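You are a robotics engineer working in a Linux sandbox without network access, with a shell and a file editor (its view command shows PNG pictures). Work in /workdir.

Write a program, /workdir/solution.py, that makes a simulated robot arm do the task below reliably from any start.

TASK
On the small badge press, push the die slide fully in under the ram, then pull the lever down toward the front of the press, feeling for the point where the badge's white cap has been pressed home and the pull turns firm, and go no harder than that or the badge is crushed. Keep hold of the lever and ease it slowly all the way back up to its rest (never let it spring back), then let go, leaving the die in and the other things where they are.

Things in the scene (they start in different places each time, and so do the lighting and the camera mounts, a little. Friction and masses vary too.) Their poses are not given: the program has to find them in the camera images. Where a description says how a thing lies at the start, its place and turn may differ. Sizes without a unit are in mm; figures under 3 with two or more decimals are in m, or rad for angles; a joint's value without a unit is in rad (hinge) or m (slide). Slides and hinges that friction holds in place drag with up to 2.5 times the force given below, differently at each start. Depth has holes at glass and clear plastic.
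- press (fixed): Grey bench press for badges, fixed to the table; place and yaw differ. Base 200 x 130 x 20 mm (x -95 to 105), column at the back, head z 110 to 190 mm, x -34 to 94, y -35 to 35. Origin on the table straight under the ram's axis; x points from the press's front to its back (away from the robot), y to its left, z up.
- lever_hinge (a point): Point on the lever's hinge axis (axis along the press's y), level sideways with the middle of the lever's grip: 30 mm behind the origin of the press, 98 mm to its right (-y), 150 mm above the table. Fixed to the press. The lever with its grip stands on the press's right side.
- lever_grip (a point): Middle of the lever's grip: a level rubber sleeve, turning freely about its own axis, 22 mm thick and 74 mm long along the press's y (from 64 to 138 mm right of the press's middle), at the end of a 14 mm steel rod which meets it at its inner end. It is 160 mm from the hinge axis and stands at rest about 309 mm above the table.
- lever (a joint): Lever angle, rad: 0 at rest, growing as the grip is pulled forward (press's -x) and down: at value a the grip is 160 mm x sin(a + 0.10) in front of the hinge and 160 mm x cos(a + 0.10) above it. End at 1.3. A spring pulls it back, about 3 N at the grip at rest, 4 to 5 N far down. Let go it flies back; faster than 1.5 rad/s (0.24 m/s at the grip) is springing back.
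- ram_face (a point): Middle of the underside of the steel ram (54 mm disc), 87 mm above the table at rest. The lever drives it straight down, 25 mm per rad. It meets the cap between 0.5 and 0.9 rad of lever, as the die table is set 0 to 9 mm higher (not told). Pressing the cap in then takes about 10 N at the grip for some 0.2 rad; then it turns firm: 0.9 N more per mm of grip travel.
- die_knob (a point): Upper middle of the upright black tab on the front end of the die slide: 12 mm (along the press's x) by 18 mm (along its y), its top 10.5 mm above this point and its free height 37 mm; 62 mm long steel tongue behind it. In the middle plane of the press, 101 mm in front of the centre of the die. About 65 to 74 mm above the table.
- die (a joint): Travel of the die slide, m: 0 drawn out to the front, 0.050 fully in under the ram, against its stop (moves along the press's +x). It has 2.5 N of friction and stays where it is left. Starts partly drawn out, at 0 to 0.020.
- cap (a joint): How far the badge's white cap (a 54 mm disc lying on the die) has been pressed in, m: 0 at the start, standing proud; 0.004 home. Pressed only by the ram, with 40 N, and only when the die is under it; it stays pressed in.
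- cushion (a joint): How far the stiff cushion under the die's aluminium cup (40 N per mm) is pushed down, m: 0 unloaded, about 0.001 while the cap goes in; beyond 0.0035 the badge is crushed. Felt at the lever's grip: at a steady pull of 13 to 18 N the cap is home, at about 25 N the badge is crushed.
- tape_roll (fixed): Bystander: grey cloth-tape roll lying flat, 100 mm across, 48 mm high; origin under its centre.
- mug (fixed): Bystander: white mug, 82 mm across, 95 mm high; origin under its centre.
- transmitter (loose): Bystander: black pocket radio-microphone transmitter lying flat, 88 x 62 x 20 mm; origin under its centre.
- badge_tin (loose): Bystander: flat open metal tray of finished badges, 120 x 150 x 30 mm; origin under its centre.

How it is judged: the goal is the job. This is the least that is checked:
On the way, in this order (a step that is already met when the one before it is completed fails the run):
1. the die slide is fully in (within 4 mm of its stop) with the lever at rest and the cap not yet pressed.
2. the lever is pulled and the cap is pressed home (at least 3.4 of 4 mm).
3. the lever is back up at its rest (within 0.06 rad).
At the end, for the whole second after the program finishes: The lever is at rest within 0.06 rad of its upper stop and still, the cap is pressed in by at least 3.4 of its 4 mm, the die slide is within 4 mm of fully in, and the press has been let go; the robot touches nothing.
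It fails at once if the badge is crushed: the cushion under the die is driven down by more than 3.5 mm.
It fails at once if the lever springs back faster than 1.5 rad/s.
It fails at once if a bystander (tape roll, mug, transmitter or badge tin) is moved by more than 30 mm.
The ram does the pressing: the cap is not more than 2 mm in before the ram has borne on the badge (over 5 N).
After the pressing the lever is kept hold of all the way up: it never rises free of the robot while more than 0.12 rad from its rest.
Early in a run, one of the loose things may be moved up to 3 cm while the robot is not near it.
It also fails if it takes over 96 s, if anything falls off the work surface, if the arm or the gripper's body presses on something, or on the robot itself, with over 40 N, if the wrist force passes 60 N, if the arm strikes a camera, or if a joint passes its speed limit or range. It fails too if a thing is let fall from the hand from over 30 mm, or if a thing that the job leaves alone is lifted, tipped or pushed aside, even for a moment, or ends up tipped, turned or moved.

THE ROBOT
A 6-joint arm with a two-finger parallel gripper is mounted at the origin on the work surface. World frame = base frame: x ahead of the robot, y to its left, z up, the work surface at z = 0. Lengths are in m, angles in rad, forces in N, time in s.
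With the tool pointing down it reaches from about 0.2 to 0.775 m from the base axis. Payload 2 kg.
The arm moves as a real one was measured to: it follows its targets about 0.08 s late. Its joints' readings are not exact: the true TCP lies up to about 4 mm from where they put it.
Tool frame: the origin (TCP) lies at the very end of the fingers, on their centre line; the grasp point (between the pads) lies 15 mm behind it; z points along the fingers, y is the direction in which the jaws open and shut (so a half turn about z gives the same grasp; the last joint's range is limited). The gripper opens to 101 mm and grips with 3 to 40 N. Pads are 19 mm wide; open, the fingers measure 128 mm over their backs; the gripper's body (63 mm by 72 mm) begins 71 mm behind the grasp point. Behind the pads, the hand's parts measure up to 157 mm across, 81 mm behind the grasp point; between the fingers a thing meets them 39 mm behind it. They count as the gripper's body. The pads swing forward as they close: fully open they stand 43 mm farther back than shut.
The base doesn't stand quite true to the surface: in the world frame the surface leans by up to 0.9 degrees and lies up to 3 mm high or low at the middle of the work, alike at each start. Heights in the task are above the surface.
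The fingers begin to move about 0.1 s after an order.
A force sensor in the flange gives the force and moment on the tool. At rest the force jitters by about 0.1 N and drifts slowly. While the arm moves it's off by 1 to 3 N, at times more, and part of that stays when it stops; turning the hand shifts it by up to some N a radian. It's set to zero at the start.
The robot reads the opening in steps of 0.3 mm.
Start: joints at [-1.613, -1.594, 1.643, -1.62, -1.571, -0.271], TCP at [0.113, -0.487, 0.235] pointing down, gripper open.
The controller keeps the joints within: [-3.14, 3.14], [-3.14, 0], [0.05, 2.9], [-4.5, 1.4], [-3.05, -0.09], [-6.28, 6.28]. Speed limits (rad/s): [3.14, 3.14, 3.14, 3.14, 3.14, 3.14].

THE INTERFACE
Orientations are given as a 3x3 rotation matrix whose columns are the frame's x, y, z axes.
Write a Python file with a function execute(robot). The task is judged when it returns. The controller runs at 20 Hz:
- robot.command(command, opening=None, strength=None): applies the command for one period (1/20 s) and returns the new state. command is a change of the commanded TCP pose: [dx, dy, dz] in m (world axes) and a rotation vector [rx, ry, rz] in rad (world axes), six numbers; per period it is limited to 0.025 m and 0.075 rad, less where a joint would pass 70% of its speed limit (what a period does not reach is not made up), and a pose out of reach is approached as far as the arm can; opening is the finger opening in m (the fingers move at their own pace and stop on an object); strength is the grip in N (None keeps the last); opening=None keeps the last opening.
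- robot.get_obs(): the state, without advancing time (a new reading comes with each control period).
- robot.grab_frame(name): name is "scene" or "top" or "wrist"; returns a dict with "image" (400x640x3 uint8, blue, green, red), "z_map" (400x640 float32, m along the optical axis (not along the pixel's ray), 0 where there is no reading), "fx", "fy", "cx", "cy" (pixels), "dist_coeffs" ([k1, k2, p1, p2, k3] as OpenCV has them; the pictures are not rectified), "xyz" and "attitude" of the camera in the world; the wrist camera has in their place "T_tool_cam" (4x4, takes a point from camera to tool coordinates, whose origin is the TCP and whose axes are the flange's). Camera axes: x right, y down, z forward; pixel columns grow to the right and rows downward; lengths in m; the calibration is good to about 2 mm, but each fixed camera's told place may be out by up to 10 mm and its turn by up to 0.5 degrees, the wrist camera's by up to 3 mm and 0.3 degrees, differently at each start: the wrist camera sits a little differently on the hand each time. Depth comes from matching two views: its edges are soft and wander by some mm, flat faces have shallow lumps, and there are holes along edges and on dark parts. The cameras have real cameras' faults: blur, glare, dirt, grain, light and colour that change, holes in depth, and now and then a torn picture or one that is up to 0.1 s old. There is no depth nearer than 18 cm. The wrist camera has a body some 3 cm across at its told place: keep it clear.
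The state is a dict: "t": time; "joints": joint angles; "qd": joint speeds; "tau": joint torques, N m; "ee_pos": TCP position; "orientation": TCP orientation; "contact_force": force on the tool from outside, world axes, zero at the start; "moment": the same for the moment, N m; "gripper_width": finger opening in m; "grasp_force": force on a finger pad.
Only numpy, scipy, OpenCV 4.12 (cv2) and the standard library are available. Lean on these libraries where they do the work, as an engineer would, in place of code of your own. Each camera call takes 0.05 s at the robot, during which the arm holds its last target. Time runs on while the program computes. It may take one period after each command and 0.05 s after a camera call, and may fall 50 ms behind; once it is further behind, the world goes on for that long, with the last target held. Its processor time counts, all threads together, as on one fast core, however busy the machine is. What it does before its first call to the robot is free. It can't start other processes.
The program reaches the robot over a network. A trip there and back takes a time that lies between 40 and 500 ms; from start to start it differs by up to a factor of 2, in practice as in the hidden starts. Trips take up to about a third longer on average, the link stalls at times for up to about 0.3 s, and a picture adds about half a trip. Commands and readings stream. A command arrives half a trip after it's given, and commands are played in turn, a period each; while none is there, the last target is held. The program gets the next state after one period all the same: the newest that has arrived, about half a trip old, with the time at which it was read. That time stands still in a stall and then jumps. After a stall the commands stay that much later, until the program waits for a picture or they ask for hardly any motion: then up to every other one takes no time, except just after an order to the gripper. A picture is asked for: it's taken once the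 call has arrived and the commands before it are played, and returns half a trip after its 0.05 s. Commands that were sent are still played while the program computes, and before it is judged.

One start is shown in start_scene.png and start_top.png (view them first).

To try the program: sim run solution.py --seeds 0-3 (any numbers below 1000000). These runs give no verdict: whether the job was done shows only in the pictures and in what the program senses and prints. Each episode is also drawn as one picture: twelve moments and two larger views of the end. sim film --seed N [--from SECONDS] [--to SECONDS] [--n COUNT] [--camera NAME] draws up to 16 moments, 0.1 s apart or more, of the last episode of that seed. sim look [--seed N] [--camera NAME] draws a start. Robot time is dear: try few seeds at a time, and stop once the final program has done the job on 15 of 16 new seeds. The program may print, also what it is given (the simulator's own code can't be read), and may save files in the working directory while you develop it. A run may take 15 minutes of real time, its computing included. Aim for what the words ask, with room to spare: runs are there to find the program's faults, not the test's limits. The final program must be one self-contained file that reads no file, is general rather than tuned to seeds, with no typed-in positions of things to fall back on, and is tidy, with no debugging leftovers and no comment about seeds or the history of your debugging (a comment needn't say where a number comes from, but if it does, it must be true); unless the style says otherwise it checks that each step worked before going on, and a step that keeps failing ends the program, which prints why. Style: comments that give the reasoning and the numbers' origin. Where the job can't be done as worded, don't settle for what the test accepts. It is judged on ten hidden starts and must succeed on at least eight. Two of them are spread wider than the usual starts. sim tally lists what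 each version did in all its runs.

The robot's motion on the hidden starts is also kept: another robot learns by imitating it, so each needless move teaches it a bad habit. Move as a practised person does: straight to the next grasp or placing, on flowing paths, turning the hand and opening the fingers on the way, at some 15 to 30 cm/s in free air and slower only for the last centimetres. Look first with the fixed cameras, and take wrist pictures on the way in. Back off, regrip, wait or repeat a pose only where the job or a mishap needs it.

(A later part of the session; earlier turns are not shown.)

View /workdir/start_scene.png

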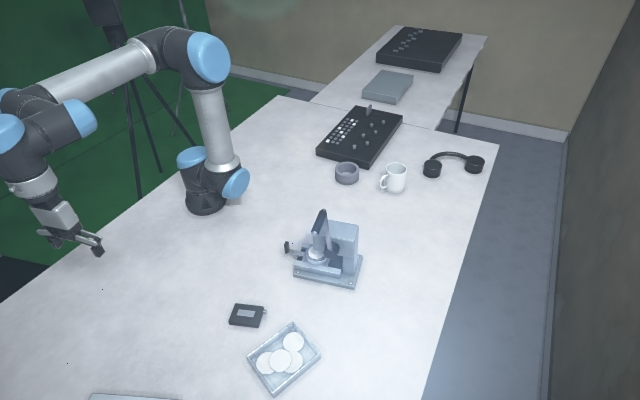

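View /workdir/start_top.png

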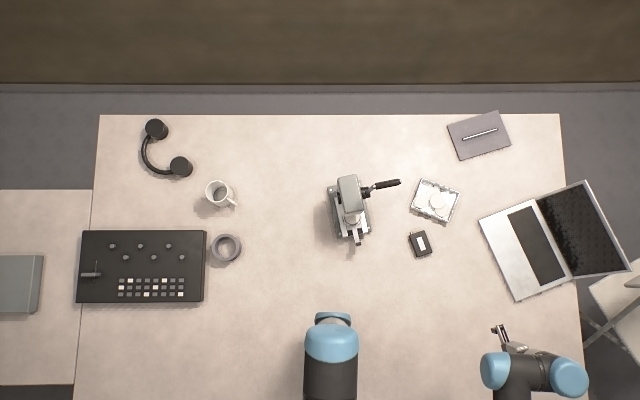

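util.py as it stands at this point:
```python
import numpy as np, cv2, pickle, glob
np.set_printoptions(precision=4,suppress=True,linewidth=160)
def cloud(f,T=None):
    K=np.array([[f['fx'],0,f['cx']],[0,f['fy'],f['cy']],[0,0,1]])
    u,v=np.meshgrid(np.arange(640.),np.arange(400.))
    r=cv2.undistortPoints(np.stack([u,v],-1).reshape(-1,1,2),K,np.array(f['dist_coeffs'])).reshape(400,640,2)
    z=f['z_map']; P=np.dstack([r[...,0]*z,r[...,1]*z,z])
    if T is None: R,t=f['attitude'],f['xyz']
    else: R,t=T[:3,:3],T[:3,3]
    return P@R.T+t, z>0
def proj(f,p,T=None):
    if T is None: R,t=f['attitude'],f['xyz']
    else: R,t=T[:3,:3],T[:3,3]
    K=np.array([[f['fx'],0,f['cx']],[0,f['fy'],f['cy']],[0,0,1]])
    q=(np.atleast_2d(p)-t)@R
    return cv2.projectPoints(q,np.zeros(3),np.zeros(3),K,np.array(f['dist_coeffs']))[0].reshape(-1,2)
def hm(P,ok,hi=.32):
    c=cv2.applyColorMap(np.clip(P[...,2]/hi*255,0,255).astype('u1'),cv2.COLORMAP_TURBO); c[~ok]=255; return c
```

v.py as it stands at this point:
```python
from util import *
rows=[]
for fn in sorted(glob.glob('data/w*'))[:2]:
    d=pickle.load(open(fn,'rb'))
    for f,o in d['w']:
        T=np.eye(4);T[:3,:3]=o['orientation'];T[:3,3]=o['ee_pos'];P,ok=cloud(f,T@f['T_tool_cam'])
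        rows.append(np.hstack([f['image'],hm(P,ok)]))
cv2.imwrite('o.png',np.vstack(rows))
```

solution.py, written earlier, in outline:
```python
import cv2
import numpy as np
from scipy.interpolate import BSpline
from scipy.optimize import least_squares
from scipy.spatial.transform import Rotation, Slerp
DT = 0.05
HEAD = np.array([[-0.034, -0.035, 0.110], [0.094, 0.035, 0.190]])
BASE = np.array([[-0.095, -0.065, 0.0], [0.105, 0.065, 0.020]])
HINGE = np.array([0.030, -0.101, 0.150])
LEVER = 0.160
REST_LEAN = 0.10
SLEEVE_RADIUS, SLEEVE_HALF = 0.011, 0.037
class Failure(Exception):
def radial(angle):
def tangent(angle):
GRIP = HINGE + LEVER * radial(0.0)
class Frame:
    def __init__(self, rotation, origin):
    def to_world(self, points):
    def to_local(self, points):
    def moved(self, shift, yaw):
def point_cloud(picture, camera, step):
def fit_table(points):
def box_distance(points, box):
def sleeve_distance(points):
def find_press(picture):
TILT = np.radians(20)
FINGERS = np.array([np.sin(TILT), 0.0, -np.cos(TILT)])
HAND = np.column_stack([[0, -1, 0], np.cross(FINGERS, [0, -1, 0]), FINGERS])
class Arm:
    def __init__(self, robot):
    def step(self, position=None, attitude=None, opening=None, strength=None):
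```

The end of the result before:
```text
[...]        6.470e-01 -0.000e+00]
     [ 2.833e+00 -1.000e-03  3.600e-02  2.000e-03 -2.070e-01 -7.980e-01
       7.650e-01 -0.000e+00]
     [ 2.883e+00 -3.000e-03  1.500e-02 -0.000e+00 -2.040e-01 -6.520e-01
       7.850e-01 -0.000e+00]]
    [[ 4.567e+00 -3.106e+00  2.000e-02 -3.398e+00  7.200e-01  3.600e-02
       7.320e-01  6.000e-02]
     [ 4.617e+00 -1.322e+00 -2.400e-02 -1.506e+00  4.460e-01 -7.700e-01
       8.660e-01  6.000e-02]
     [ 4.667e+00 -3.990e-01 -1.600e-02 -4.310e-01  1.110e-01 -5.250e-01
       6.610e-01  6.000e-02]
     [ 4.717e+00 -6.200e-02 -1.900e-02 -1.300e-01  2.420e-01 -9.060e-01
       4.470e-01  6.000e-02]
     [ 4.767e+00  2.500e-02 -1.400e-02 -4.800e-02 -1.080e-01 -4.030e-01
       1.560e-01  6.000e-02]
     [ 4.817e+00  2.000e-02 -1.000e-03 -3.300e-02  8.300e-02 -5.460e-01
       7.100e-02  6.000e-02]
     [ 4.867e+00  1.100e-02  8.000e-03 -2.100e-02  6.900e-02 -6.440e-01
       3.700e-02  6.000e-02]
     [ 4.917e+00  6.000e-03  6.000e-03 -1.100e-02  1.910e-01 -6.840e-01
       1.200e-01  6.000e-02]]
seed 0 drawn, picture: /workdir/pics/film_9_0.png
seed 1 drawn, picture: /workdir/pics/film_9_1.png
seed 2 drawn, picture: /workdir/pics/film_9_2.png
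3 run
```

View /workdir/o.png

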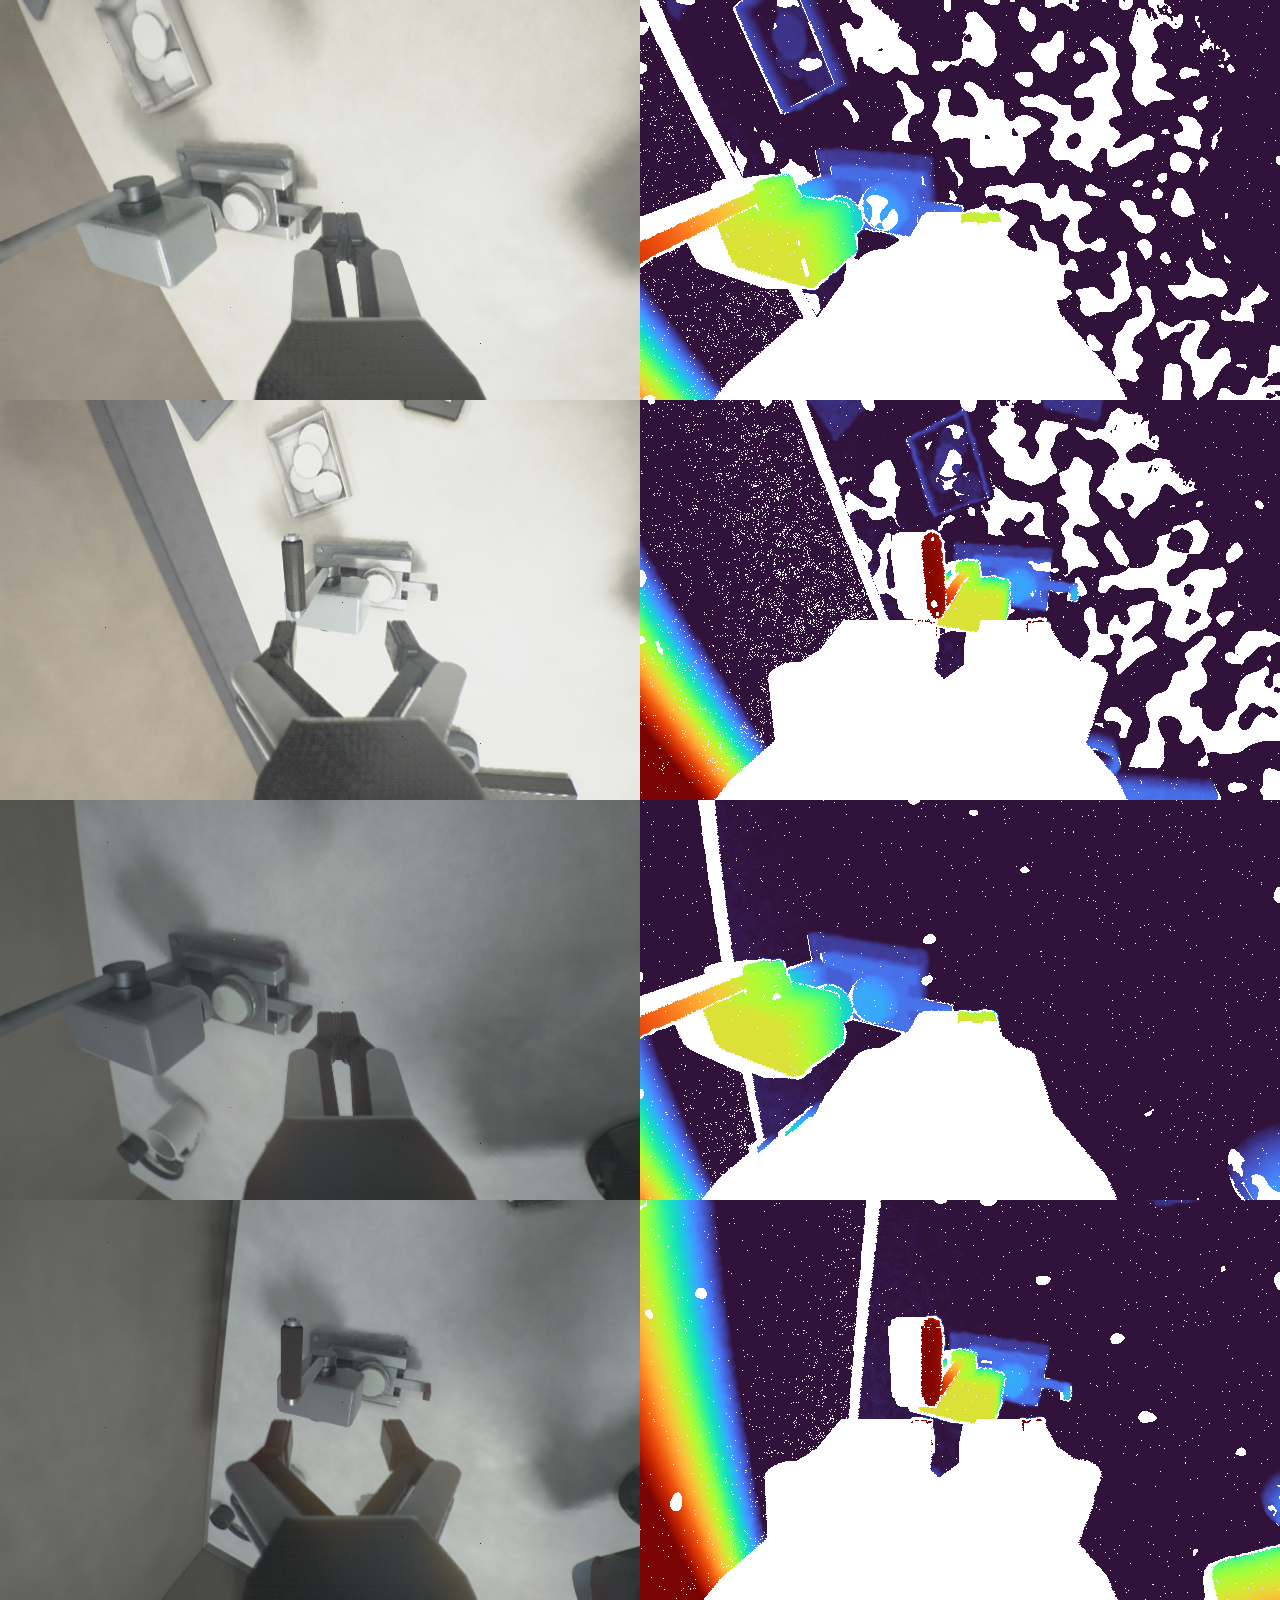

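```bash
cd /workdir; cat >> solution.py <<'E'


def model_distance(points):
    return np.minimum.reduce([box_distance(points, HEAD), box_distance(points, BASE), sleeve_distance(points)])


def fit_press(points, guess, bands):
    """Slide and turn the press's known shapes on the table until they meet the points."""
    table = fit_table(points[np.linalg.norm(points[:, :2] - guess.origin[:2], axis=1) < 0.35])
    if table is None:
        return None
    press = table.moved([*guess.origin[:2], 0], np.arctan2(guess.R[1, 0], guess.R[0, 0]))
    for band in bands:
        local = press.to_local(points)
        x, y, z = local.T
        hub = (y < -0.02) & (np.hypot(x - HINGE[0], z - HINGE[2]) < 0.03) & (z < 0.182)
        rod = (y < -0.042) & (np.abs(x - HINGE[0]) < 0.03)
        on_head = (box_distance(local, HEAD) < band) & (z > 0.115) & ~hub & ~rod
        on_base = (box_distance(local, BASE) < band) & (z > 0.006) & (z < 0.024) & (y < -0.055)
        on_sleeve = (sleeve_distance(local) < band) & (y < -0.068)
        parts = [local[m][::1 + m.sum() // 500] for m in (on_head, on_base, on_sleeve)]
        near = np.vstack(parts)
        if len(parts[0]) < 100:
            return None
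        zero = Frame(np.eye(3), np.zeros(3))
        fit = least_squares(lambda p: model_distance(zero.moved(p[:3], p[3]).to_local(near)), np.zeros(4),
                            loss="soft_l1", f_scale=0.0015, x_scale=[1, 1, 1, 10], max_nfev=12)
        press = press.moved(fit.x[:3], fit.x[3])
    print('fit',[len(p) for p in parts],np.median(abs(fit.fun))*1e3,table.origin,table.R[:,2])
    return press
E
cat > v.py <<'E'
from util import *
import solution as S,time,sys
rows=[]
def yw(p): return np.degrees(np.arctan2(p.R[1,0],p.R[0,0])).round(1)
def plot(L):
    out=[]
    for a,b,o in((0,1,(.2,.08)),(0,2,(.2,.34)),(1,2,(.16,.34))):
        im=np.full((720,660 if a==0 else 500,3),255,'u1')
        for l,c in zip(L,[(255,0,0),(0,0,255)]):
            l=l[(l[:,0]>-.19)&(l[:,0]<.12)&(abs(l[:,1]+.03)<.12)&(l[:,2]>(.008 if b==1 else -.01))]
            u=((l[:,a]+o[0])*2000).astype(int);v=((o[1]-l[:,b])*2000).astype(int);k=(u>=0)&(u<im.shape[1])&(v>=0)&(v<720);im[v[k],u[k]]=c
        for B in(S.HEAD,S.BASE,np.array([S.GRIP-[.011,.037,.011],S.GRIP+[.011,.037,.011]])):
            cv2.rectangle(im,*[(int((q[a]+o[0])*2000),int((o[1]-q[b])*2000)) for q in B],(0,160,0))
        out.append(im)
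    return np.hstack(out)
for fn in sorted(glob.glob('data/w*')):
    d=pickle.load(open(fn,'rb')); p=S.find_press(d['top']); print(fn,p.origin,yw(p));L=[]
    f=d['top'];q=S.fit_press(S.point_cloud(f,S.Frame(f['attitude'],f['xyz']),1),p,(.02,.01));print('top',q.origin,yw(q))
    for f,o in d['w']:
        T=np.eye(4);T[:3,:3]=o['orientation'];T[:3,3]=o['ee_pos'];T=T@f['T_tool_cam'];c=S.Frame(T[:3,:3],T[:3,3])
        t=time.time();p=S.fit_press(S.point_cloud(f,c,2),p,(.03,.012,.005));print(p.origin,yw(p),time.time()-t)
        L.append(p.to_local(S.point_cloud(f,c,1)))
    rows.append(plot(L))
cv2.imwrite('o.png',np.vstack(rows[:2]))
E
python3 v.py
```

View /workdir/o.png

```text
data/w6.pkl [ 0.6132 -0.0982  0.    ] -16.1
fit [392, 124, 91] 2.866196597387273 [0.     0.     0.0001] [-0.0073 -0.0051  1.    ]
top [ 0.6191 -0.1023  0.0016] -14.7
fit [499, 297, 0] 0.550551899458001 [ 0.      0.     -0.0091] [-0.0134 -0.006   0.9999]
[ 0.6117 -0.09   -0.002 ] -14.5 0.09273958206176758
fit [298, 173, 341] 0.6343432282738016 [ 0.      0.     -0.0088] [-0.0138 -0.0063  0.9999]
[ 0.6128 -0.0917 -0.002 ] -14.2 0.10337448120117188
data/w7.pkl [0.6118 0.0185 0.    ] 16.5
fit [357, 90, 70] 2.8079246329592094 [ 0.      0.     -0.0165] [-0.0056 -0.0129  0.9999]
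top [ 0.6182  0.0196 -0.0144] 14.3
fit [412, 314, 0] 0.5263789237942191 [ 0.      0.     -0.0076] [-0.0111 -0.0082  0.9999]
[ 0.623   0.014  -0.0009] 13.0 0.09598231315612793
fit [322, 183, 370] 0.6931600339050505 [ 0.      0.     -0.0071] [-0.0104 -0.0085  0.9999]
[ 0.6237  0.0132 -0.001 ] 12.7 0.08465862274169922
data/w8.pkl [0.6177 0.0183 0.    ] 6.6
fit [359, 60, 45] 2.746595917765715 [ 0.      0.     -0.0016] [-0.0097 -0.0039  0.9999]
top [0.6215 0.0155 0.0045] 9.9
fit [487, 309, 0] 0.5136870511947556 [ 0.      0.     -0.0065] [-0.0063 -0.0072  1.    ]
[ 0.6079  0.0279 -0.0031] 5.2 0.10161066055297852
fit [256, 177, 351] 0.6958601034523235 [ 0.      0.     -0.0051] [-0.0061 -0.0071  1.    ]
[ 0.6084  0.0271 -0.0024] 4.9 0.1040029525756836
```

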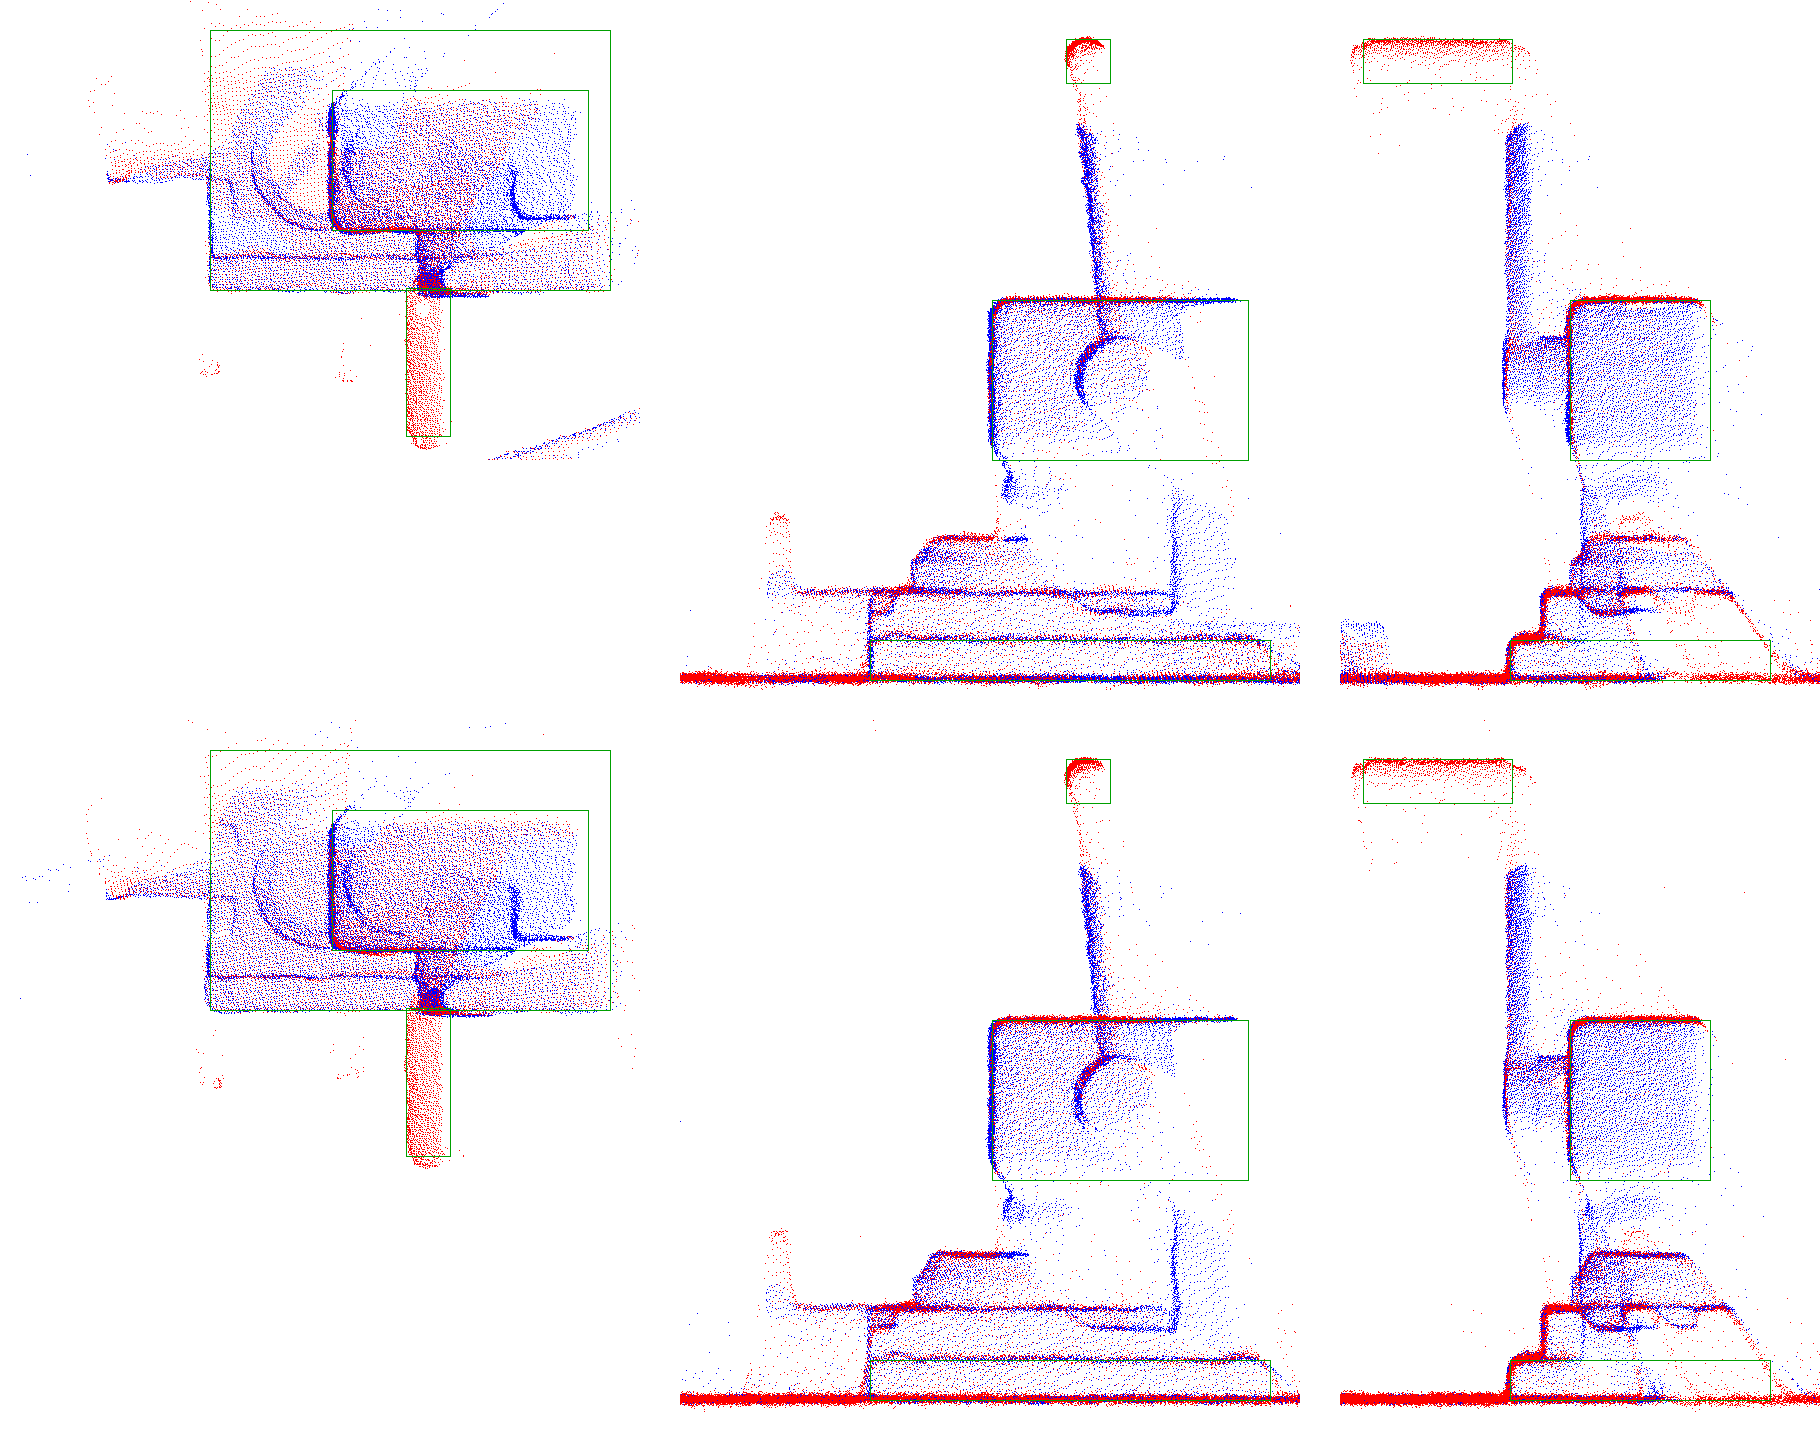

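```bash
cd /workdir; cat > tail.py <<'E'

import pickle,os,time
def look(arm,p,bands):
    for _ in range(20):
        if np.linalg.norm(arm.state['ee_pos']-arm.position)<0.003: break
        arm.step()
    f=arm.robot.grab_frame('wrist'); o=arm.robot.get_obs(); T=f['T_tool_cam']
    tool=Frame(arm.attitude.as_matrix(),arm.position)
    D['w'].append((f,o))
    return fit_press(point_cloud(f,Frame(tool.R@T[:3,:3],tool.to_world(T[:3,3])),2),p,bands)
D={'w':[],'log':[]}
def execute(robot):
    arm=Arm(robot)
    cmd=robot.command; ph=[0]
    st=arm.step
    def step(*a,**k):
        s=st(*a,**k); D['log'].append(np.r_[ph[0],s['t'],arm.position,s['ee_pos'],s['contact_force'],s['gripper_width'],s['grasp_force']]); return s
    arm.step=step
    D['top']=robot.grab_frame('top'); p=find_press(D['top'])
    arm.glide(p.to_world([[-.21,-.03,.16]]),Rotation.from_matrix(p.R@HAND),opening=0.0)
    p=look(arm,p,(.03,.012,.005)); D['p1']=(p.R,p.origin)
    att=Rotation.from_matrix(p.R@HAND); ph[0]=1
    arm.glide(p.to_world([[-.21,0,.058],[-.19,0,.058],[-.175,0,.058]]),att,end_speed=.06)
    x=-.175; F=[]; ph[0]=2
    while x<-.112:
        x+=(.06 if x<-.131 else .01)*DT
        s=arm.step(p.to_world([x,0,.058])); f=-(s['contact_force']@p.R[:,0]); F.append(f)
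        if x>-.128 and f>12: break
    for _ in range(6): arm.step()
    ph[0]=3
    arm.glide(p.to_world([[-.16,0,.07],[-.16,-.09,.30],[-.09,-.101,.37],[-.035,-.101,.37]]),opening=.055)
    p=look(arm,p,(.012,.005)); D['p2']=(p.R,p.origin); att=Rotation.from_matrix(p.R@HAND)
    off=FINGERS*.017; a=.01; ph[0]=4
    g=HINGE+LEVER*radial(a)+off
    arm.glide(p.to_world([g-FINGERS*.045,g]),att,speed=.15,accel=.4)
    for _ in range(4): arm.step()
    b=arm.state['contact_force'].copy(); D['b']=b; ph[0]=5
    arm.step(opening=0.0,strength=25)
    for _ in range(20): arm.step()
    r=0;y=0
    def go(a):
        nonlocal r,y
        s=arm.step(p.to_world(HINGE+(LEVER+r)*radial(a)+off+[0,y,0]))
        q=p.to_local(s['ee_pos'])-off-HINGE; am=np.arctan2(-q[0],q[2])-.1
        f=(s['contact_force']-b)@p.R
        r+=np.clip(f@radial(am)*.00008,-.002*1,.002)*DT*1; y+=f[1]*.00008*DT
        return am,-f@tangent(am),f@radial(am)
    ph[0]=6; am=a;ft=0;fr=0
    for i in range(400):
        a=max(a,min(a+(.3 if a<.42 else .12)*DT,am+(16.5-ft)/.9/LEVER,1.28))
        am,ft,fr=go(a)
        if ft>15 or abs(fr)>30: break
    for _ in range(10): go(a)
    ph[0]=7
    while a>0:
        a=max(0,a-.35*DT); go(a)
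    for _ in range(8): go(a)
    ph[0]=8
    for w in np.linspace(.021,.033,10): arm.step(opening=w)
    arm.step(opening=.055)
    for _ in range(8): arm.step()
    arm.glide([arm.position-p.R@FINGERS*.07])
    pickle.dump(D,open(f'/workdir/data/r{len(os.listdir("/workdir/data"))}.pkl','wb'))
E
cat solution.py tail.py > probe.py; sim run probe.py --seeds 0
cat > lg.py <<'E'
from util import *
import solution as S,sys
d=pickle.load(open(sys.argv[1],'rb'));L=np.array(d['log'])
np.set_printoptions(precision=2,threshold=100000)
p=S.Frame(*d['p1']);l=L[L[:,0]==2]
print(np.c_[l[:,1],1e3*p.to_local(l[:,2:5])[:,0],1e3*p.to_local(l[:,5:8]),l[:,8:11]@p.R])
p=S.Frame(*d['p2']);l=L[L[:,0]>=5]
def pol(P):
    q=p.to_local(P)-S.FINGERS*.017-S.HINGE;return np.arctan2(-q[:,0],q[:,2])-.1,np.hypot(q[:,0],q[:,2])
ac,rc=pol(l[:,2:5]);am,rm=pol(l[:,5:8]);f=(l[:,8:11]-d['b'])@p.R
print(np.c_[l[:,0],l[:,1],ac*160,am*160,rc*1e3,rm*1e3,[-x@S.tangent(a) for x,a in zip(f,am)],[x@S.radial(a) for x,a in zip(f,am)],f[:,1],l[:,11]*1e3,l[:,12]][::2])
E
python3 lg.py data/r9.pkl
```

```text
seed 0: ran (22.94 s, 0.06 s of it while the program computed)
  peaks (forces smoothed over 0.04 s; joint_speed as a share of its limit): {'wrist_N': 55.09, 'joint_speed': 0.38}
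  printed:
    fit [485, 306, 0] 0.5563247522463212 [ 0.          0.         -0.00897528] [-0.01289184 -0.00658978  0.99989518]
    fit [253, 203, 425] 0.675366611911199 [ 0.          0.         -0.00892249] [-0.01400122 -0.0055338   0.99988667]
seed 0 drawn, picture: /workdir/pics/film_10_0.png
1 run
[[   3.76 -172.   -188.06   -0.85   61.14    2.37   -0.15   -0.1 ]
 [   3.81 -169.   -182.8    -0.25   58.86    2.71   -0.7    -0.77]
 [   3.86 -166.   -178.24   -0.04   58.06    2.29   -0.67    0.53]
 [   3.91 -163.   -174.54   -0.     57.88    2.52    0.17   -0.04]
 [   3.96 -160.   -171.29    0.01   57.89    1.61   -0.17    0.6 ]
 [   4.02 -157.   -167.7     0.01   57.94    1.08    0.63    0.76]
 [   4.06 -154.   -165.19    0.     57.96    1.81    0.05    1.12]
 [   4.12 -151.   -161.67    0.     57.99    2.7    -0.97    0.54]
 [   4.16 -148.   -159.16   -0.     58.      2.23   -1.06    0.47]
 [   4.22 -145.   -155.82   -0.02   57.93   -4.12   -0.11    6.2 ]
 [   4.26 -142.   -153.36   -0.02   57.92   -4.04   -1.06    5.7 ]
 [   4.31 -139.   -150.38   -0.04   57.92   -4.21   -0.61    4.13]
 [   4.36 -136.   -147.38   -0.05   57.93   -4.79   -0.97    4.2 ]
 [   4.41 -133.   -144.39   -0.06   57.92   -5.19   -0.31    4.87]
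 [   4.46 -130.   -141.39   -0.08   57.92   -3.85   -0.74    5.08]
 [   4.52 -129.5  -137.89   -0.09   57.92   -4.63   -1.28    4.99]
 [   4.57 -129.   -134.9    -0.11   57.91   -4.14   -1.03    4.7 ]
 [   4.61 -128.5  -132.47   -0.12   57.93   -3.92   -0.91    4.7 ]
 [   4.66 -128.   -130.61   -0.14   57.91   -3.68   -1.55    4.6 ]
 [   4.71 -127.5  -129.69   -0.13   57.89   -4.11   -1.4     5.39]
 [   4.77 -127.   -128.99   -0.14   57.95   -4.41   -1.77    4.94]
 [   4.81 -126.5  -128.54   -0.14   57.96   -4.43   -1.77    5.02]
 [   4.86 -126.   -128.04   -0.15   57.95   -4.24   -1.72    4.76]
 [   4.91 -125.5  -127.54   -0.15   57.96   -3.85   -1.43    4.69]
 [   4.96 -125.   -127.04   -0.15   57.96   -4.45   -1.3     4.69]
 [   5.01 -124.5  -126.55   -0.16   57.95   -4.26   -1.62    4.6 ]
 [   5.06 -124.   -126.05   -0.15   57.95   -4.08   -1.61    4.65]
 [   5.11 -123.5  -125.54   -0.16   57.96   -4.63   -1.9     5.12]
 [   5.16 -123.   -125.05   -0.16   57.96   -4.9    -2.2     4.68]
 [   5.21 -122.5  -124.54   -0.16   57.96   -4.46   -2.16    5.08]
 [   5.27 -122.   -123.96   -0.17   57.96   -3.88   -2.16    5.36]
 [   5.31 -121.5  -123.55   -0.16   57.96   -3.94   -1.83    4.57]
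 [   5.36 -121.   -123.05   -0.17   57.96   -4.38   -1.47    5.38]
 [   5.42 -120.5  -122.47   -0.17   57.95   -4.35   -1.53    4.74]
 [   5.46 -120.   -122.05   -0.17   57.95   -4.32   -2.28    5.11]
 [   5.51 -119.5  -121.55   -0.17   57.95   -4.13   -1.98    5.03]
 [   5.56 -119.   -121.04   -0.18   57.96   -3.94   -1.77    5.15]
 [   5.61 -118.5  -120.54   -0.18   57.96   -4.24   -1.48    5.21]
 [   5.66 -118.   -120.05   -0.19   57.95   -3.89   -1.69    4.86]
 [   5.71 -117.5  -119.55   -0.19   57.95   -3.65   -2.21    4.98]
 [   5.75 -117.   -119.13   -0.19   57.96   -3.74   -1.97    4.94]
 [   5.81 -116.5  -118.7    -0.21   57.88  -13.11   -0.94   11.76]
 [   5.85 -116.5  -118.47   -0.21   57.82  -20.12   -1.26   17.56]
 [   5.91 -116.5  -118.16   -0.22   57.77  -29.92   -1.13   25.67]
 [   5.96 -116.5  -117.92   -0.22   57.74  -38.06   -1.07   32.03]
 [   6.02 -116.5  -117.82   -0.22   57.73  -41.54   -0.92   34.81]
 [   6.06 -116.5  -117.81   -0.21   57.74  -41.51   -1.19   34.79]
 [   6.11 -116.5  -117.81   -0.21   57.75  -41.36   -1.38   34.62]]
[[  5.     9.62   1.6    1.64 160.   159.93  -0.06  -0.    -0.08  55.04   0.  ]
 [  5.     9.72   1.6    1.6  160.   159.98  -0.3    0.01  -0.29  55.04   0.  ]
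 [  5.     9.82   1.6    1.59 160.   160.01  -0.02  -0.28  -0.13  50.91   0.  ]
 [  5.     9.92   1.6    1.6  160.   160.    -0.11   0.02  -0.24  38.18   0.  ]
 [  5.    10.02   1.6    1.6  160.   159.99  -0.33   0.32  -0.46  25.8    0.  ]
 [  5.    10.11   1.6    1.28 160.   160.37   1.93   2.03   0.27  20.64  21.68]
 [  5.    10.22   1.6    1.28 160.   160.37   2.18   1.84   0.09  20.64  21.68]
 [  5.    10.32   1.6    1.28 160.   160.38   2.15   1.78   0.02  20.64  21.68]
 [  5.    10.42   1.6    1.28 160.   160.38   2.11   2.12   0.09  20.64  21.68]
 [  5.    10.52   1.6    1.28 160.   160.36   2.16   1.77   0.38  20.64  21.68]
 [  5.    10.62   1.6    1.28 160.   160.37   2.16   2.05   0.27  20.64  21.68]
 [  6.    10.72   6.4    1.28 160.01 160.37   2.26   1.93   0.25  20.64  21.68]
 [  6.    10.82  11.2    2.47 160.03 160.29   2.68   2.35  -0.52  20.64  21.71]
 [  6.    10.92  16.     6.76 160.04 160.32   2.86   1.03  -0.01  20.64  21.69]
 [  6.    11.02  20.8   11.53 160.05 160.34   2.81   0.97  -0.35  20.64  21.7 ]
 [  6.    11.12  25.6   16.31 160.06 160.37   1.74   0.89  -0.99  20.64  21.7 ]
 [  6.    11.21  30.4   20.69 160.07 160.38   2.01   0.83   0.49  20.64  21.71]
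 [  6.    11.32  35.2   25.86 160.08 160.39   2.3    1.23  -0.53  20.64  21.72]
 [  6.    11.42  40.    30.64 160.09 160.41   2.73   0.86  -0.59  20.64  21.72]
 [  6.    11.52  44.8   35.4  160.09 160.43   2.72   1.42   0.25  20.64  21.73]
 [  6.    11.62  49.6   40.18 160.11 160.44   2.55   2.17   0.14  20.64  21.74]
 [  6.    11.72  54.4   44.94 160.12 160.46   3.54   1.93   0.21  20.64  21.77]
 [  6.    11.82  59.2   49.71 160.14 160.48   3.02   1.87   0.27  20.64  21.79]
 [  6.    11.92  64.    54.48 160.16 160.49   4.32   2.15   0.91  20.64  21.81]
 [  6.    12.02  68.8   59.25 160.17 160.5    3.02   1.74  -0.32  20.64  21.83]
 [  6.    12.12  70.72  64.02 160.19 160.52   3.86   2.64   0.87  20.64  21.86]
 [  6.    12.22  72.64  68.12 160.21 160.54   2.76   2.86   0.72  20.64  21.88]
 [  6.    12.32  74.56  70.25 160.23 160.59   3.09   2.93   1.25  20.64  21.89]
 [  6.    12.43  76.48  72.35 160.25 160.6    2.91   3.08   1.05  20.64  21.92]
 [  6.    12.52  78.4   74.11 160.28 160.61   3.63   2.6    1.21  20.64  21.92]
 [  6.    12.62  80.32  76.03 160.3  160.62   3.8    3.31   0.94  20.64  21.92]
 [  6.    12.72  82.24  78.12 160.33 160.63   3.62   3.14   0.93  20.64  21.92]
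 [  6.    12.82  84.16  79.87 160.35 160.64   3.58   2.48   0.85  20.64  21.92]
 [  6.    12.93  86.08  81.95 160.37 160.65   3.83   2.55   0.16  20.64  21.92]
 [  6.    13.02  88.    83.71 160.4  160.66   4.33   2.12   0.22  20.64  21.92]
 [  6.    13.12  89.92  85.63 160.41 160.67   3.78   2.86   0.79  20.64  21.92]
 [  6.    13.22  91.84  87.54 160.44 160.68   3.84   2.72   0.34  20.64  21.91]
 [  6.    13.32  93.76  89.47 160.46 160.69   3.78   2.56  -0.3   20.64  21.91]
 [  6.    13.42  95.68  91.38 160.48 160.7    3.28   3.1    0.89  20.64  21.91]
 [  6.    13.52  97.6   93.3  160.51 160.71   3.39   3.24   1.23  20.64  21.91]
 [  6.    13.62  99.52  95.22 160.53 160.72   3.59   2.1    0.53  20.64  21.91]
 [  6.    13.72 101.44  97.14 160.55 160.73   3.62   1.89   0.53  20.64  21.91]
 [  6.    13.82 103.36  99.05 160.56 160.74   4.1    1.88   0.27  20.64  21.91]
 [  6.    13.92 105.28 100.97 160.58 160.75   3.45   2.61   0.31  20.64  21.91]
 [  6.    14.02 107.2  102.89 160.6  160.76   3.87   2.49   0.78  20.64  21.92]
 [  6.    14.12 109.12 104.8  160.62 160.77   4.33   2.26   0.42  20.64  21.92]
 [  6.    14.22 111.04 106.71 160.64 160.78   4.29   2.13   0.37  20.64  21.93]
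 [  6.    14.32 112.96 108.42 160.66 160.8    5.74   1.89   0.62  20.64  21.99]
 [  6.    14.42 114.88 110.11 160.67 160.82   7.6    0.76   0.7   20.64  22.09]
 [  6.    14.53 116.8  111.94 160.68 160.83   9.07   0.72   0.54  20.64  22.21]
 [  6.    14.62 118.72 113.48 160.68 160.84  10.02  -0.08   0.28  20.64  22.31]
 [  6.    14.72 120.64 115.24 160.68 160.85  10.3    0.1    0.6   20.64  22.35]
 [  6.    14.82 122.56 117.14 160.68 160.84  10.47   0.7    0.76  20.64  22.38]
 [  6.    14.92 124.48 119.04 160.69 160.84  10.57   0.43   0.33  20.64  22.41]
 [  6.    15.02 126.4  120.95 160.7  160.84  10.12   1.62   0.61  20.64  22.44]
 [  6.    15.12 128.32 122.84 160.71 160.84  10.61   2.47   0.85  20.64  22.47]
 [  6.    15.22 130.24 124.75 160.74 160.84  10.77   2.46   0.71  20.64  22.49]
 [  6.    15.32 132.16 126.83 160.76 160.84  10.5    2.68   0.87  20.64  22.51]
 [  6.    15.42 134.08 128.57 160.78 160.85  10.33   3.37   0.41  20.64  22.53]
 [  6.    15.52 136.   130.49 160.8  160.85  10.42   3.56   0.21  20.64  22.55]
 [  6.    15.62 137.92 132.57 160.83 160.86  11.35   2.35   1.54  20.64  22.56]
 [  6.    15.72 139.84 134.33 160.84 160.86  11.54   2.82   1.8   20.64  22.57]
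 [  6.    15.82 141.76 136.25 160.87 160.87  10.78   3.6    1.14  20.64  22.59]
 [  6.    15.92 143.68 138.17 160.9  160.88  10.52   3.84   1.55  20.64  22.6 ]
 [  6.    16.02 145.6  140.07 160.93 160.88  11.21   4.38   1.25  20.64  22.67]
 [  6.    16.12 147.52 141.8  160.96 160.88  12.61   4.56   1.42  20.64  22.84]
 [  6.    16.22 149.44 143.51 161.   160.88  14.04   5.03   1.19  20.64  23.  ]
 [  6.    16.32 150.4  145.23 161.04 160.88  15.08   5.88   1.37  20.64  23.13]
 [  6.    16.4  150.4  146.66 161.09 160.88  15.71   6.18   0.8   20.64  23.25]
 [  6.    16.52 150.4  147.36 161.14 160.9   17.59   5.15   1.79  20.64  23.35]
 [  6.    16.62 150.4  147.35 161.18 160.92  17.34   3.94   1.66  20.64  23.3 ]
 [  6.    16.72 150.4  147.35 161.21 160.94  17.39   3.36   1.85  20.64  23.27]
 [  7.    16.82 147.6  147.35 161.23 160.96  17.13   2.2    1.57  20.64  23.24]
 [  7.    16.92 142.   147.34 161.25 160.98  17.11   1.89   1.27  20.64  23.22]
 [  7.    17.02 136.4  144.94 161.26 161.01  13.95  -0.8    0.69  20.64  22.82]
 [  7.    17.12 130.8  139.61 161.24 161.08   9.89  -4.05   0.03  20.64  22.21]
 [  7.    17.22 125.2  135.17 161.21 161.09   5.17  -6.5   -0.63  20.64  22.06]
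 [  7.    17.32 119.6  129.7  161.15 161.07   3.19  -6.09  -0.93  20.64  22.19]
 [  7.    17.42 114.   124.63 161.1  161.04   2.83  -6.38  -1.16  20.64  22.21]
 [  7.    17.52 108.4  118.63 161.05 161.01   2.47  -6.09  -0.38  20.64  22.23]
 [  7.    17.62 102.8  113.54 161.   160.98   2.84  -5.92  -0.48  20.64  22.23]
 [  7.    17.72  97.2  107.99 160.96 160.94   2.41  -4.44   0.26  20.64  22.23]
 [  7.    17.82  91.6  101.98 160.92 160.9    3.58  -4.89  -0.57  20.64  22.23]
 [  7.    17.92  86.    96.88 160.88 160.88   3.35  -4.79  -0.17  20.64  22.22]
 [  7.    18.02  80.4   91.32 160.84 160.84   2.71  -4.44  -0.73  20.64  22.22]
 [  7.    18.12  74.8   85.75 160.81 160.81   3.03  -4.63  -0.49  20.64  22.23]
 [  7.    18.22  69.2   80.19 160.77 160.78   2.32  -3.89  -2.11  20.64  22.23]
 [  7.    18.32  63.6   74.16 160.74 160.75   3.46  -3.62  -1.56  20.64  22.23]
 [  7.    18.42  58.    69.05 160.71 160.72   2.47  -2.85  -1.18  20.64  22.24]
 [  7.    18.52  52.4   63.01 160.69 160.69   2.89  -2.68  -1.21  20.64  22.25]
 [  7.    18.62  46.8   57.9  160.67 160.67   1.6   -2.9   -0.63  20.64  22.25]
 [  7.    18.71  41.2   52.79 160.64 160.65   2.31  -2.74  -0.77  20.64  22.25]
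 [  7.    18.82  35.6   46.28 160.62 160.61   1.86  -2.71  -0.21  20.64  22.26]
 [  7.    18.92  30.    41.17 160.6  160.58   2.82  -2.8   -0.84  20.64  22.27]
 [  7.    19.02  24.4   35.59 160.58 160.56   2.22  -2.84  -1.7   20.64  22.27]
 [  7.    19.12  18.8   29.54 160.56 160.53   1.89  -1.79  -1.4   20.64  22.28]
 [  7.    19.23  13.2   23.95 160.54 160.5    2.    -1.51  -0.57  20.64  22.29]
 [  7.    19.32   7.6   18.36 160.53 160.48   1.49  -2.47  -1.41  20.64  22.29]
 [  7.    19.42   2.    13.24 160.5  160.46   1.84  -2.03  -0.95  20.64  22.29]
 [  7.    19.52  -0.     7.66 160.49 160.43   2.12  -1.32  -0.82  20.64  22.3 ]
 [  7.    19.62  -0.     2.29 160.48 160.4    2.34  -1.46  -0.37  20.64  22.32]
 [  7.    19.73   0.     0.18 160.47 160.42  -3.58   2.85  -0.64  20.64  22.83]
 [  7.    19.82  -0.     0.17 160.49 160.45  -3.67   1.88  -0.73  20.64  22.75]
 [  8.    19.92  -0.     0.17 160.5  160.46  -3.19   1.59  -0.64  20.64  22.74]
 [  8.    20.02  -0.     0.17 160.5  160.47  -3.13   1.38  -0.38  20.64  22.73]
 [  8.    20.12  -0.     0.17 160.5  160.47  -3.38   1.69  -0.47  20.64  22.71]
 [  8.    20.22  -0.     0.04 160.5  160.45  -0.62   0.66  -0.02  23.39   0.  ]
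 [  8.    20.32  -0.     0.   160.5  160.49  -0.38   0.59  -0.11  26.14   0.  ]
 [  8.    20.43  -0.    -0.   160.5  160.5   -0.46  -0.14  -0.3   28.9    0.  ]
 [  8.    20.52  -0.     0.   160.5  160.49  -0.53   0.34  -0.1   31.3    0.  ]
 [  8.    20.62  -0.     0.   160.5  160.49  -0.43   0.18   0.08  35.09   0.  ]
 [  8.    20.73  -0.     0.   160.5  160.49  -0.76   0.41   0.15  48.5    0.  ]
 [  8.    20.82  -0.    -0.01 160.5  160.51  -0.34   0.3   -0.32  55.04   0.  ]
 [  8.    20.92   0.69   0.   163.27 160.49  -0.75   0.31   0.19  55.04   0.  ]
 [  8.    21.02   2.63   0.11 171.6  160.63  -0.55   0.15   0.16  55.04   0.  ]
 [  8.    21.12   5.47   0.91 185.53 163.45  -0.06  -0.94   0.57  55.04   0.  ]
 [  8.    21.22   8.58   2.81 203.71 171.58   1.58  -0.22   0.05  55.04   0.  ]
 [  8.    21.32  10.62   5.58 217.74 185.35  -0.87  -1.08   1.09  55.04   0.  ]
 [  8.    21.42  11.72   8.38 226.17 202.84  -0.18   0.64   1.45  55.04   0.  ]
 [  8.    21.52  12.07  10.36 228.99 217.12  -0.58   0.04  -0.01  55.04   0.  ]]
```

View /workdir/pics/film_10_0.png

```bash
cd /workdir; cat > tail2.py <<'E'

def execute(robot):
    np.set_printoptions(precision=2,suppress=True,linewidth=150)
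    arm=Arm(robot)
    p=find_press(robot.grab_frame('top'))
    arm.step(strength=5)
    arm.glide(p.to_world([[-.22,-.03,.16]]),Rotation.from_matrix(p.R@HAND),opening=0.02)
    p=look(arm,p,(.03,.012,.005))
    att=Rotation.from_matrix(p.R@HAND)
    arm.glide(p.to_world([[-.22,0,.056],[-.2,0,.056],[-.185,0,.056]]),att,end_speed=.06)
    x=-.185;b=arm.state['contact_force']
    while x<-.115:
        x+=(.06 if x<-.138 else .004)*DT
        s=arm.step(p.to_world([x,0,.056])); f=(s['contact_force']-b)@p.R
        print(np.r_[x*1e3,p.to_local(s['ee_pos'])[0]*1e3,f,s['gripper_width']*1e3])
        if -f[0]>13 or s['gripper_width']<.012: break
    for _ in range(7):
        s=arm.step();print(np.r_[x*1e3,p.to_local(s['ee_pos'])[0]*1e3,(s['contact_force']-b)@p.R,s['gripper_width']*1e3])
E
cat solution.py tail.py tail2.py > probe.py; sim run probe.py --seeds 1
```

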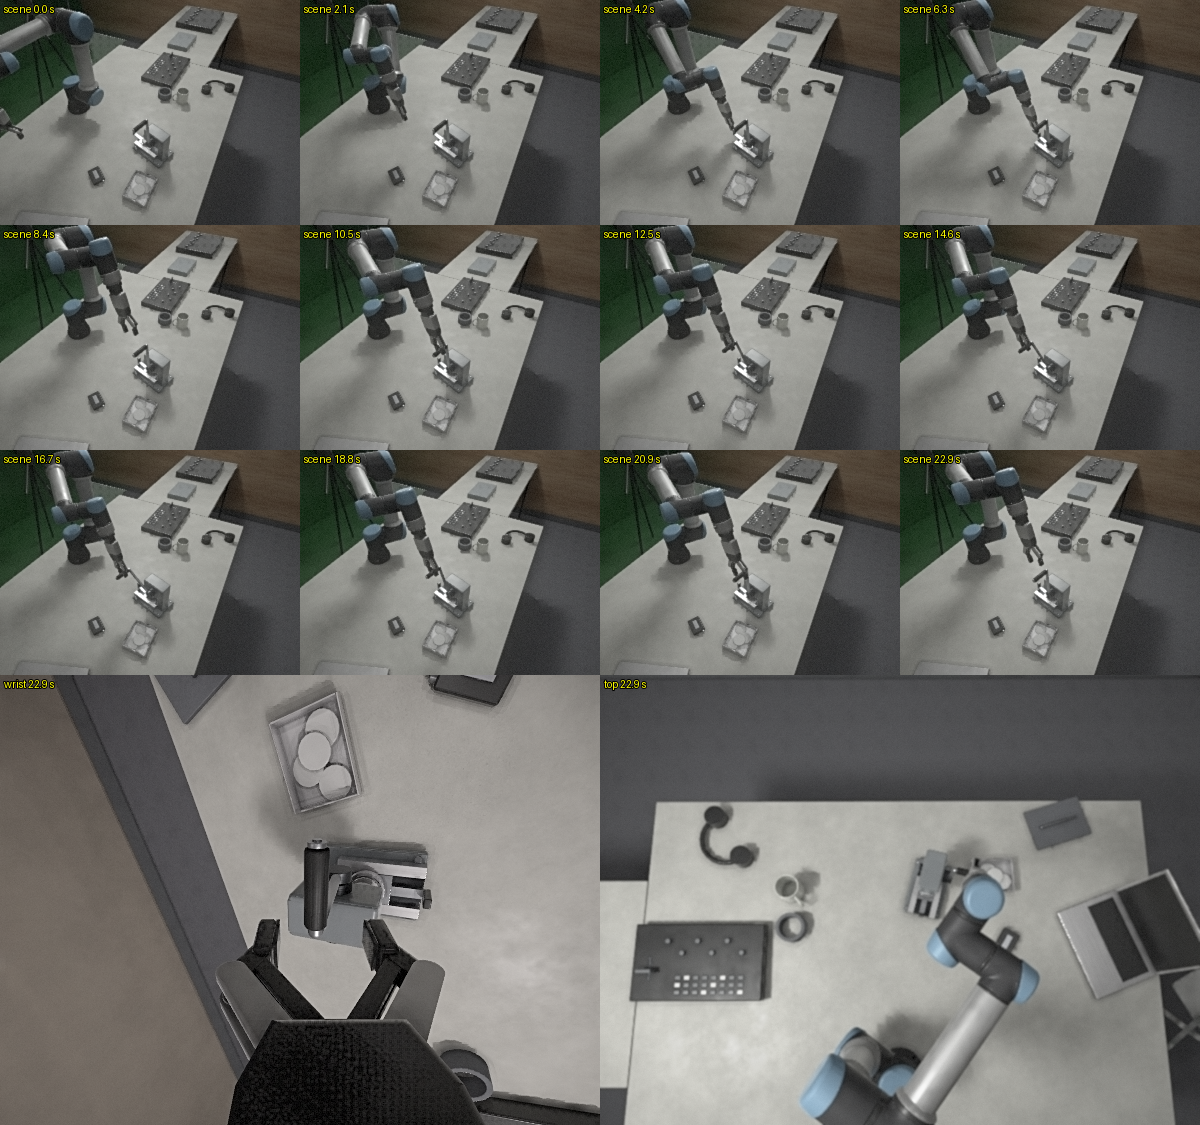

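```text
seed 1: ran (8.65 s, 0.05 s of it while the program computed)
  peaks (forces smoothed over 0.04 s; joint_speed as a share of its limit): {'wrist_N': 38.07, 'joint_speed': 0.33}
  printed:
    fit [497, 306, 0] 0.5281871269266283 [ 0.    0.   -0.01] [-0.01 -0.01  1.  ]
    [-182.   -203.99    0.37    0.22    1.01   19.95]
    [-179.   -199.34   -0.35   -0.04    0.85   19.95]
    [-176.   -192.1     1.9    -0.48    1.04   19.95]
    [-173.   -188.28    1.79   -1.03    2.19   19.95]
    [-170.   -184.52    1.33   -1.18    2.43   19.95]
    [-167.   -181.28    1.33   -1.51    2.04   19.95]
    [-164.   -178.2     0.98   -0.26    2.16   19.95]
    [-161.   -175.18    0.66   -0.78    2.7    19.95]
    [-158.   -172.17    1.04   -0.23    2.4    19.95]
    [-155.   -169.67    0.75   -2.      2.82   19.95]
    [-152.   -165.85   -3.24    0.11    6.08   19.95]
    [-149.   -163.85   -3.37   -0.02    5.85   19.95]
    [-146.   -159.85   -4.22   -0.59    6.06   19.95]
    [-143.   -157.36   -3.13   -0.68    5.9    19.95]
    [-140.   -154.37   -3.75   -0.7     5.31   19.95]
    [-137.   -151.37   -3.5    -0.78    5.87   19.95]
    [-136.8  -147.88   -3.82   -0.94    5.99   19.95]
    [-136.6  -145.38   -3.68   -1.08    6.14   19.95]
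    [-136.4  -142.39   -3.85   -1.79    5.62   19.95]
    [-136.2  -139.92   -3.47   -1.43    4.64   19.95]
    [-136.   -137.77   -3.41   -2.69    5.31   19.95]
    [-135.8  -137.01   -3.32   -1.65    5.96   19.95]
    [-135.6  -136.75   -3.44   -1.33    5.8    19.95]
    [-135.4  -136.52   -2.81   -1.53    5.97   19.95]
    [-135.2  -136.31   -3.31   -1.28    6.26   19.95]
    [-135.   -136.11   -3.09   -0.93    6.07   19.95]
    [-134.8  -135.92   -3.29   -1.14    5.56   19.95]
    [-134.6  -135.72   -3.38   -0.92    5.69   19.95]
    [-134.4  -135.52   -3.37   -1.35    6.14   19.95]
    [-134.2  -135.32   -3.2    -1.74    5.94   19.95]
    [-134.   -135.12   -3.41   -1.21    5.78   19.95]
    [-133.8  -134.96   -3.18   -1.75    6.02   19.95]
    [-133.6  -134.72   -3.61   -1.43    6.09   19.95]
    [-133.4  -134.52   -3.3    -1.43    5.9    19.95]
    [-133.2  -134.29   -3.8    -1.66    5.86   19.95]
    [-133.   -134.12   -3.68   -1.41    6.03   19.95]
    [-132.8  -133.93   -3.5    -1.81    5.75   19.95]
    [-132.6  -133.72   -3.68   -1.85    5.94   19.95]
    [-132.4  -133.56   -3.97   -1.96    5.7    19.95]
    [-132.2  -133.29   -3.96   -1.42    5.91   19.95]
    [-132.   -133.09   -4.66   -1.5     5.71   19.95]
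    [-131.8  -132.96   -4.11   -1.71    5.35   19.95]
    [-131.6  -132.72   -3.58   -1.91    5.99   19.95]
    [-131.4  -132.52   -3.52   -1.44    5.58   19.95]
    [-131.2  -132.3    -3.87   -1.58    5.32   19.95]
    [-131.   -132.12   -4.03   -1.59    5.7    19.95]
    [-130.8  -131.92   -4.07   -1.21    5.41   19.95]
    [-130.6  -131.73   -4.45   -1.13    5.33   19.95]
    [-130.4  -131.56   -4.39   -1.37    5.24   19.95]
    [-130.2  -131.36   -3.7    -0.96    5.64   19.95]
    [-130.   -131.19   -3.53   -1.54    5.39   19.95]
    [-129.8  -130.96   -3.79   -1.51    5.21   19.95]
    [-129.6  -130.76   -3.66   -1.64    5.45   19.95]
    [-129.4  -130.56   -3.26   -1.54    5.37   19.95]
    [-129.2  -130.42   -6.53   -1.18    7.5    19.95]
    [-129.   -130.31   -8.73   -0.95   10.05   19.95]
    [-128.8  -130.17  -12.1    -0.09   12.29   19.95]
    [-128.6  -130.06  -14.94    0.66   14.48   19.95]
    [-128.6  -129.92  -18.5     1.24   17.51   19.95]
    [-128.6  -129.82  -20.84    2.17   19.29   19.95]
    [-128.6  -129.71  -23.67    2.51   21.83   19.95]
    [-128.6  -129.6   -26.34    3.07   24.44   19.95]
    [-128.6  -129.54  -28.22    3.29   26.21   19.95]
    [-128.6  -129.52  -28.5     3.47   26.11   19.95]
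    [-128.6  -129.51  -28.68    3.27   25.66   19.95]
seed 1 drawn, picture: /workdir/pics/film_11_1.png
1 run
```

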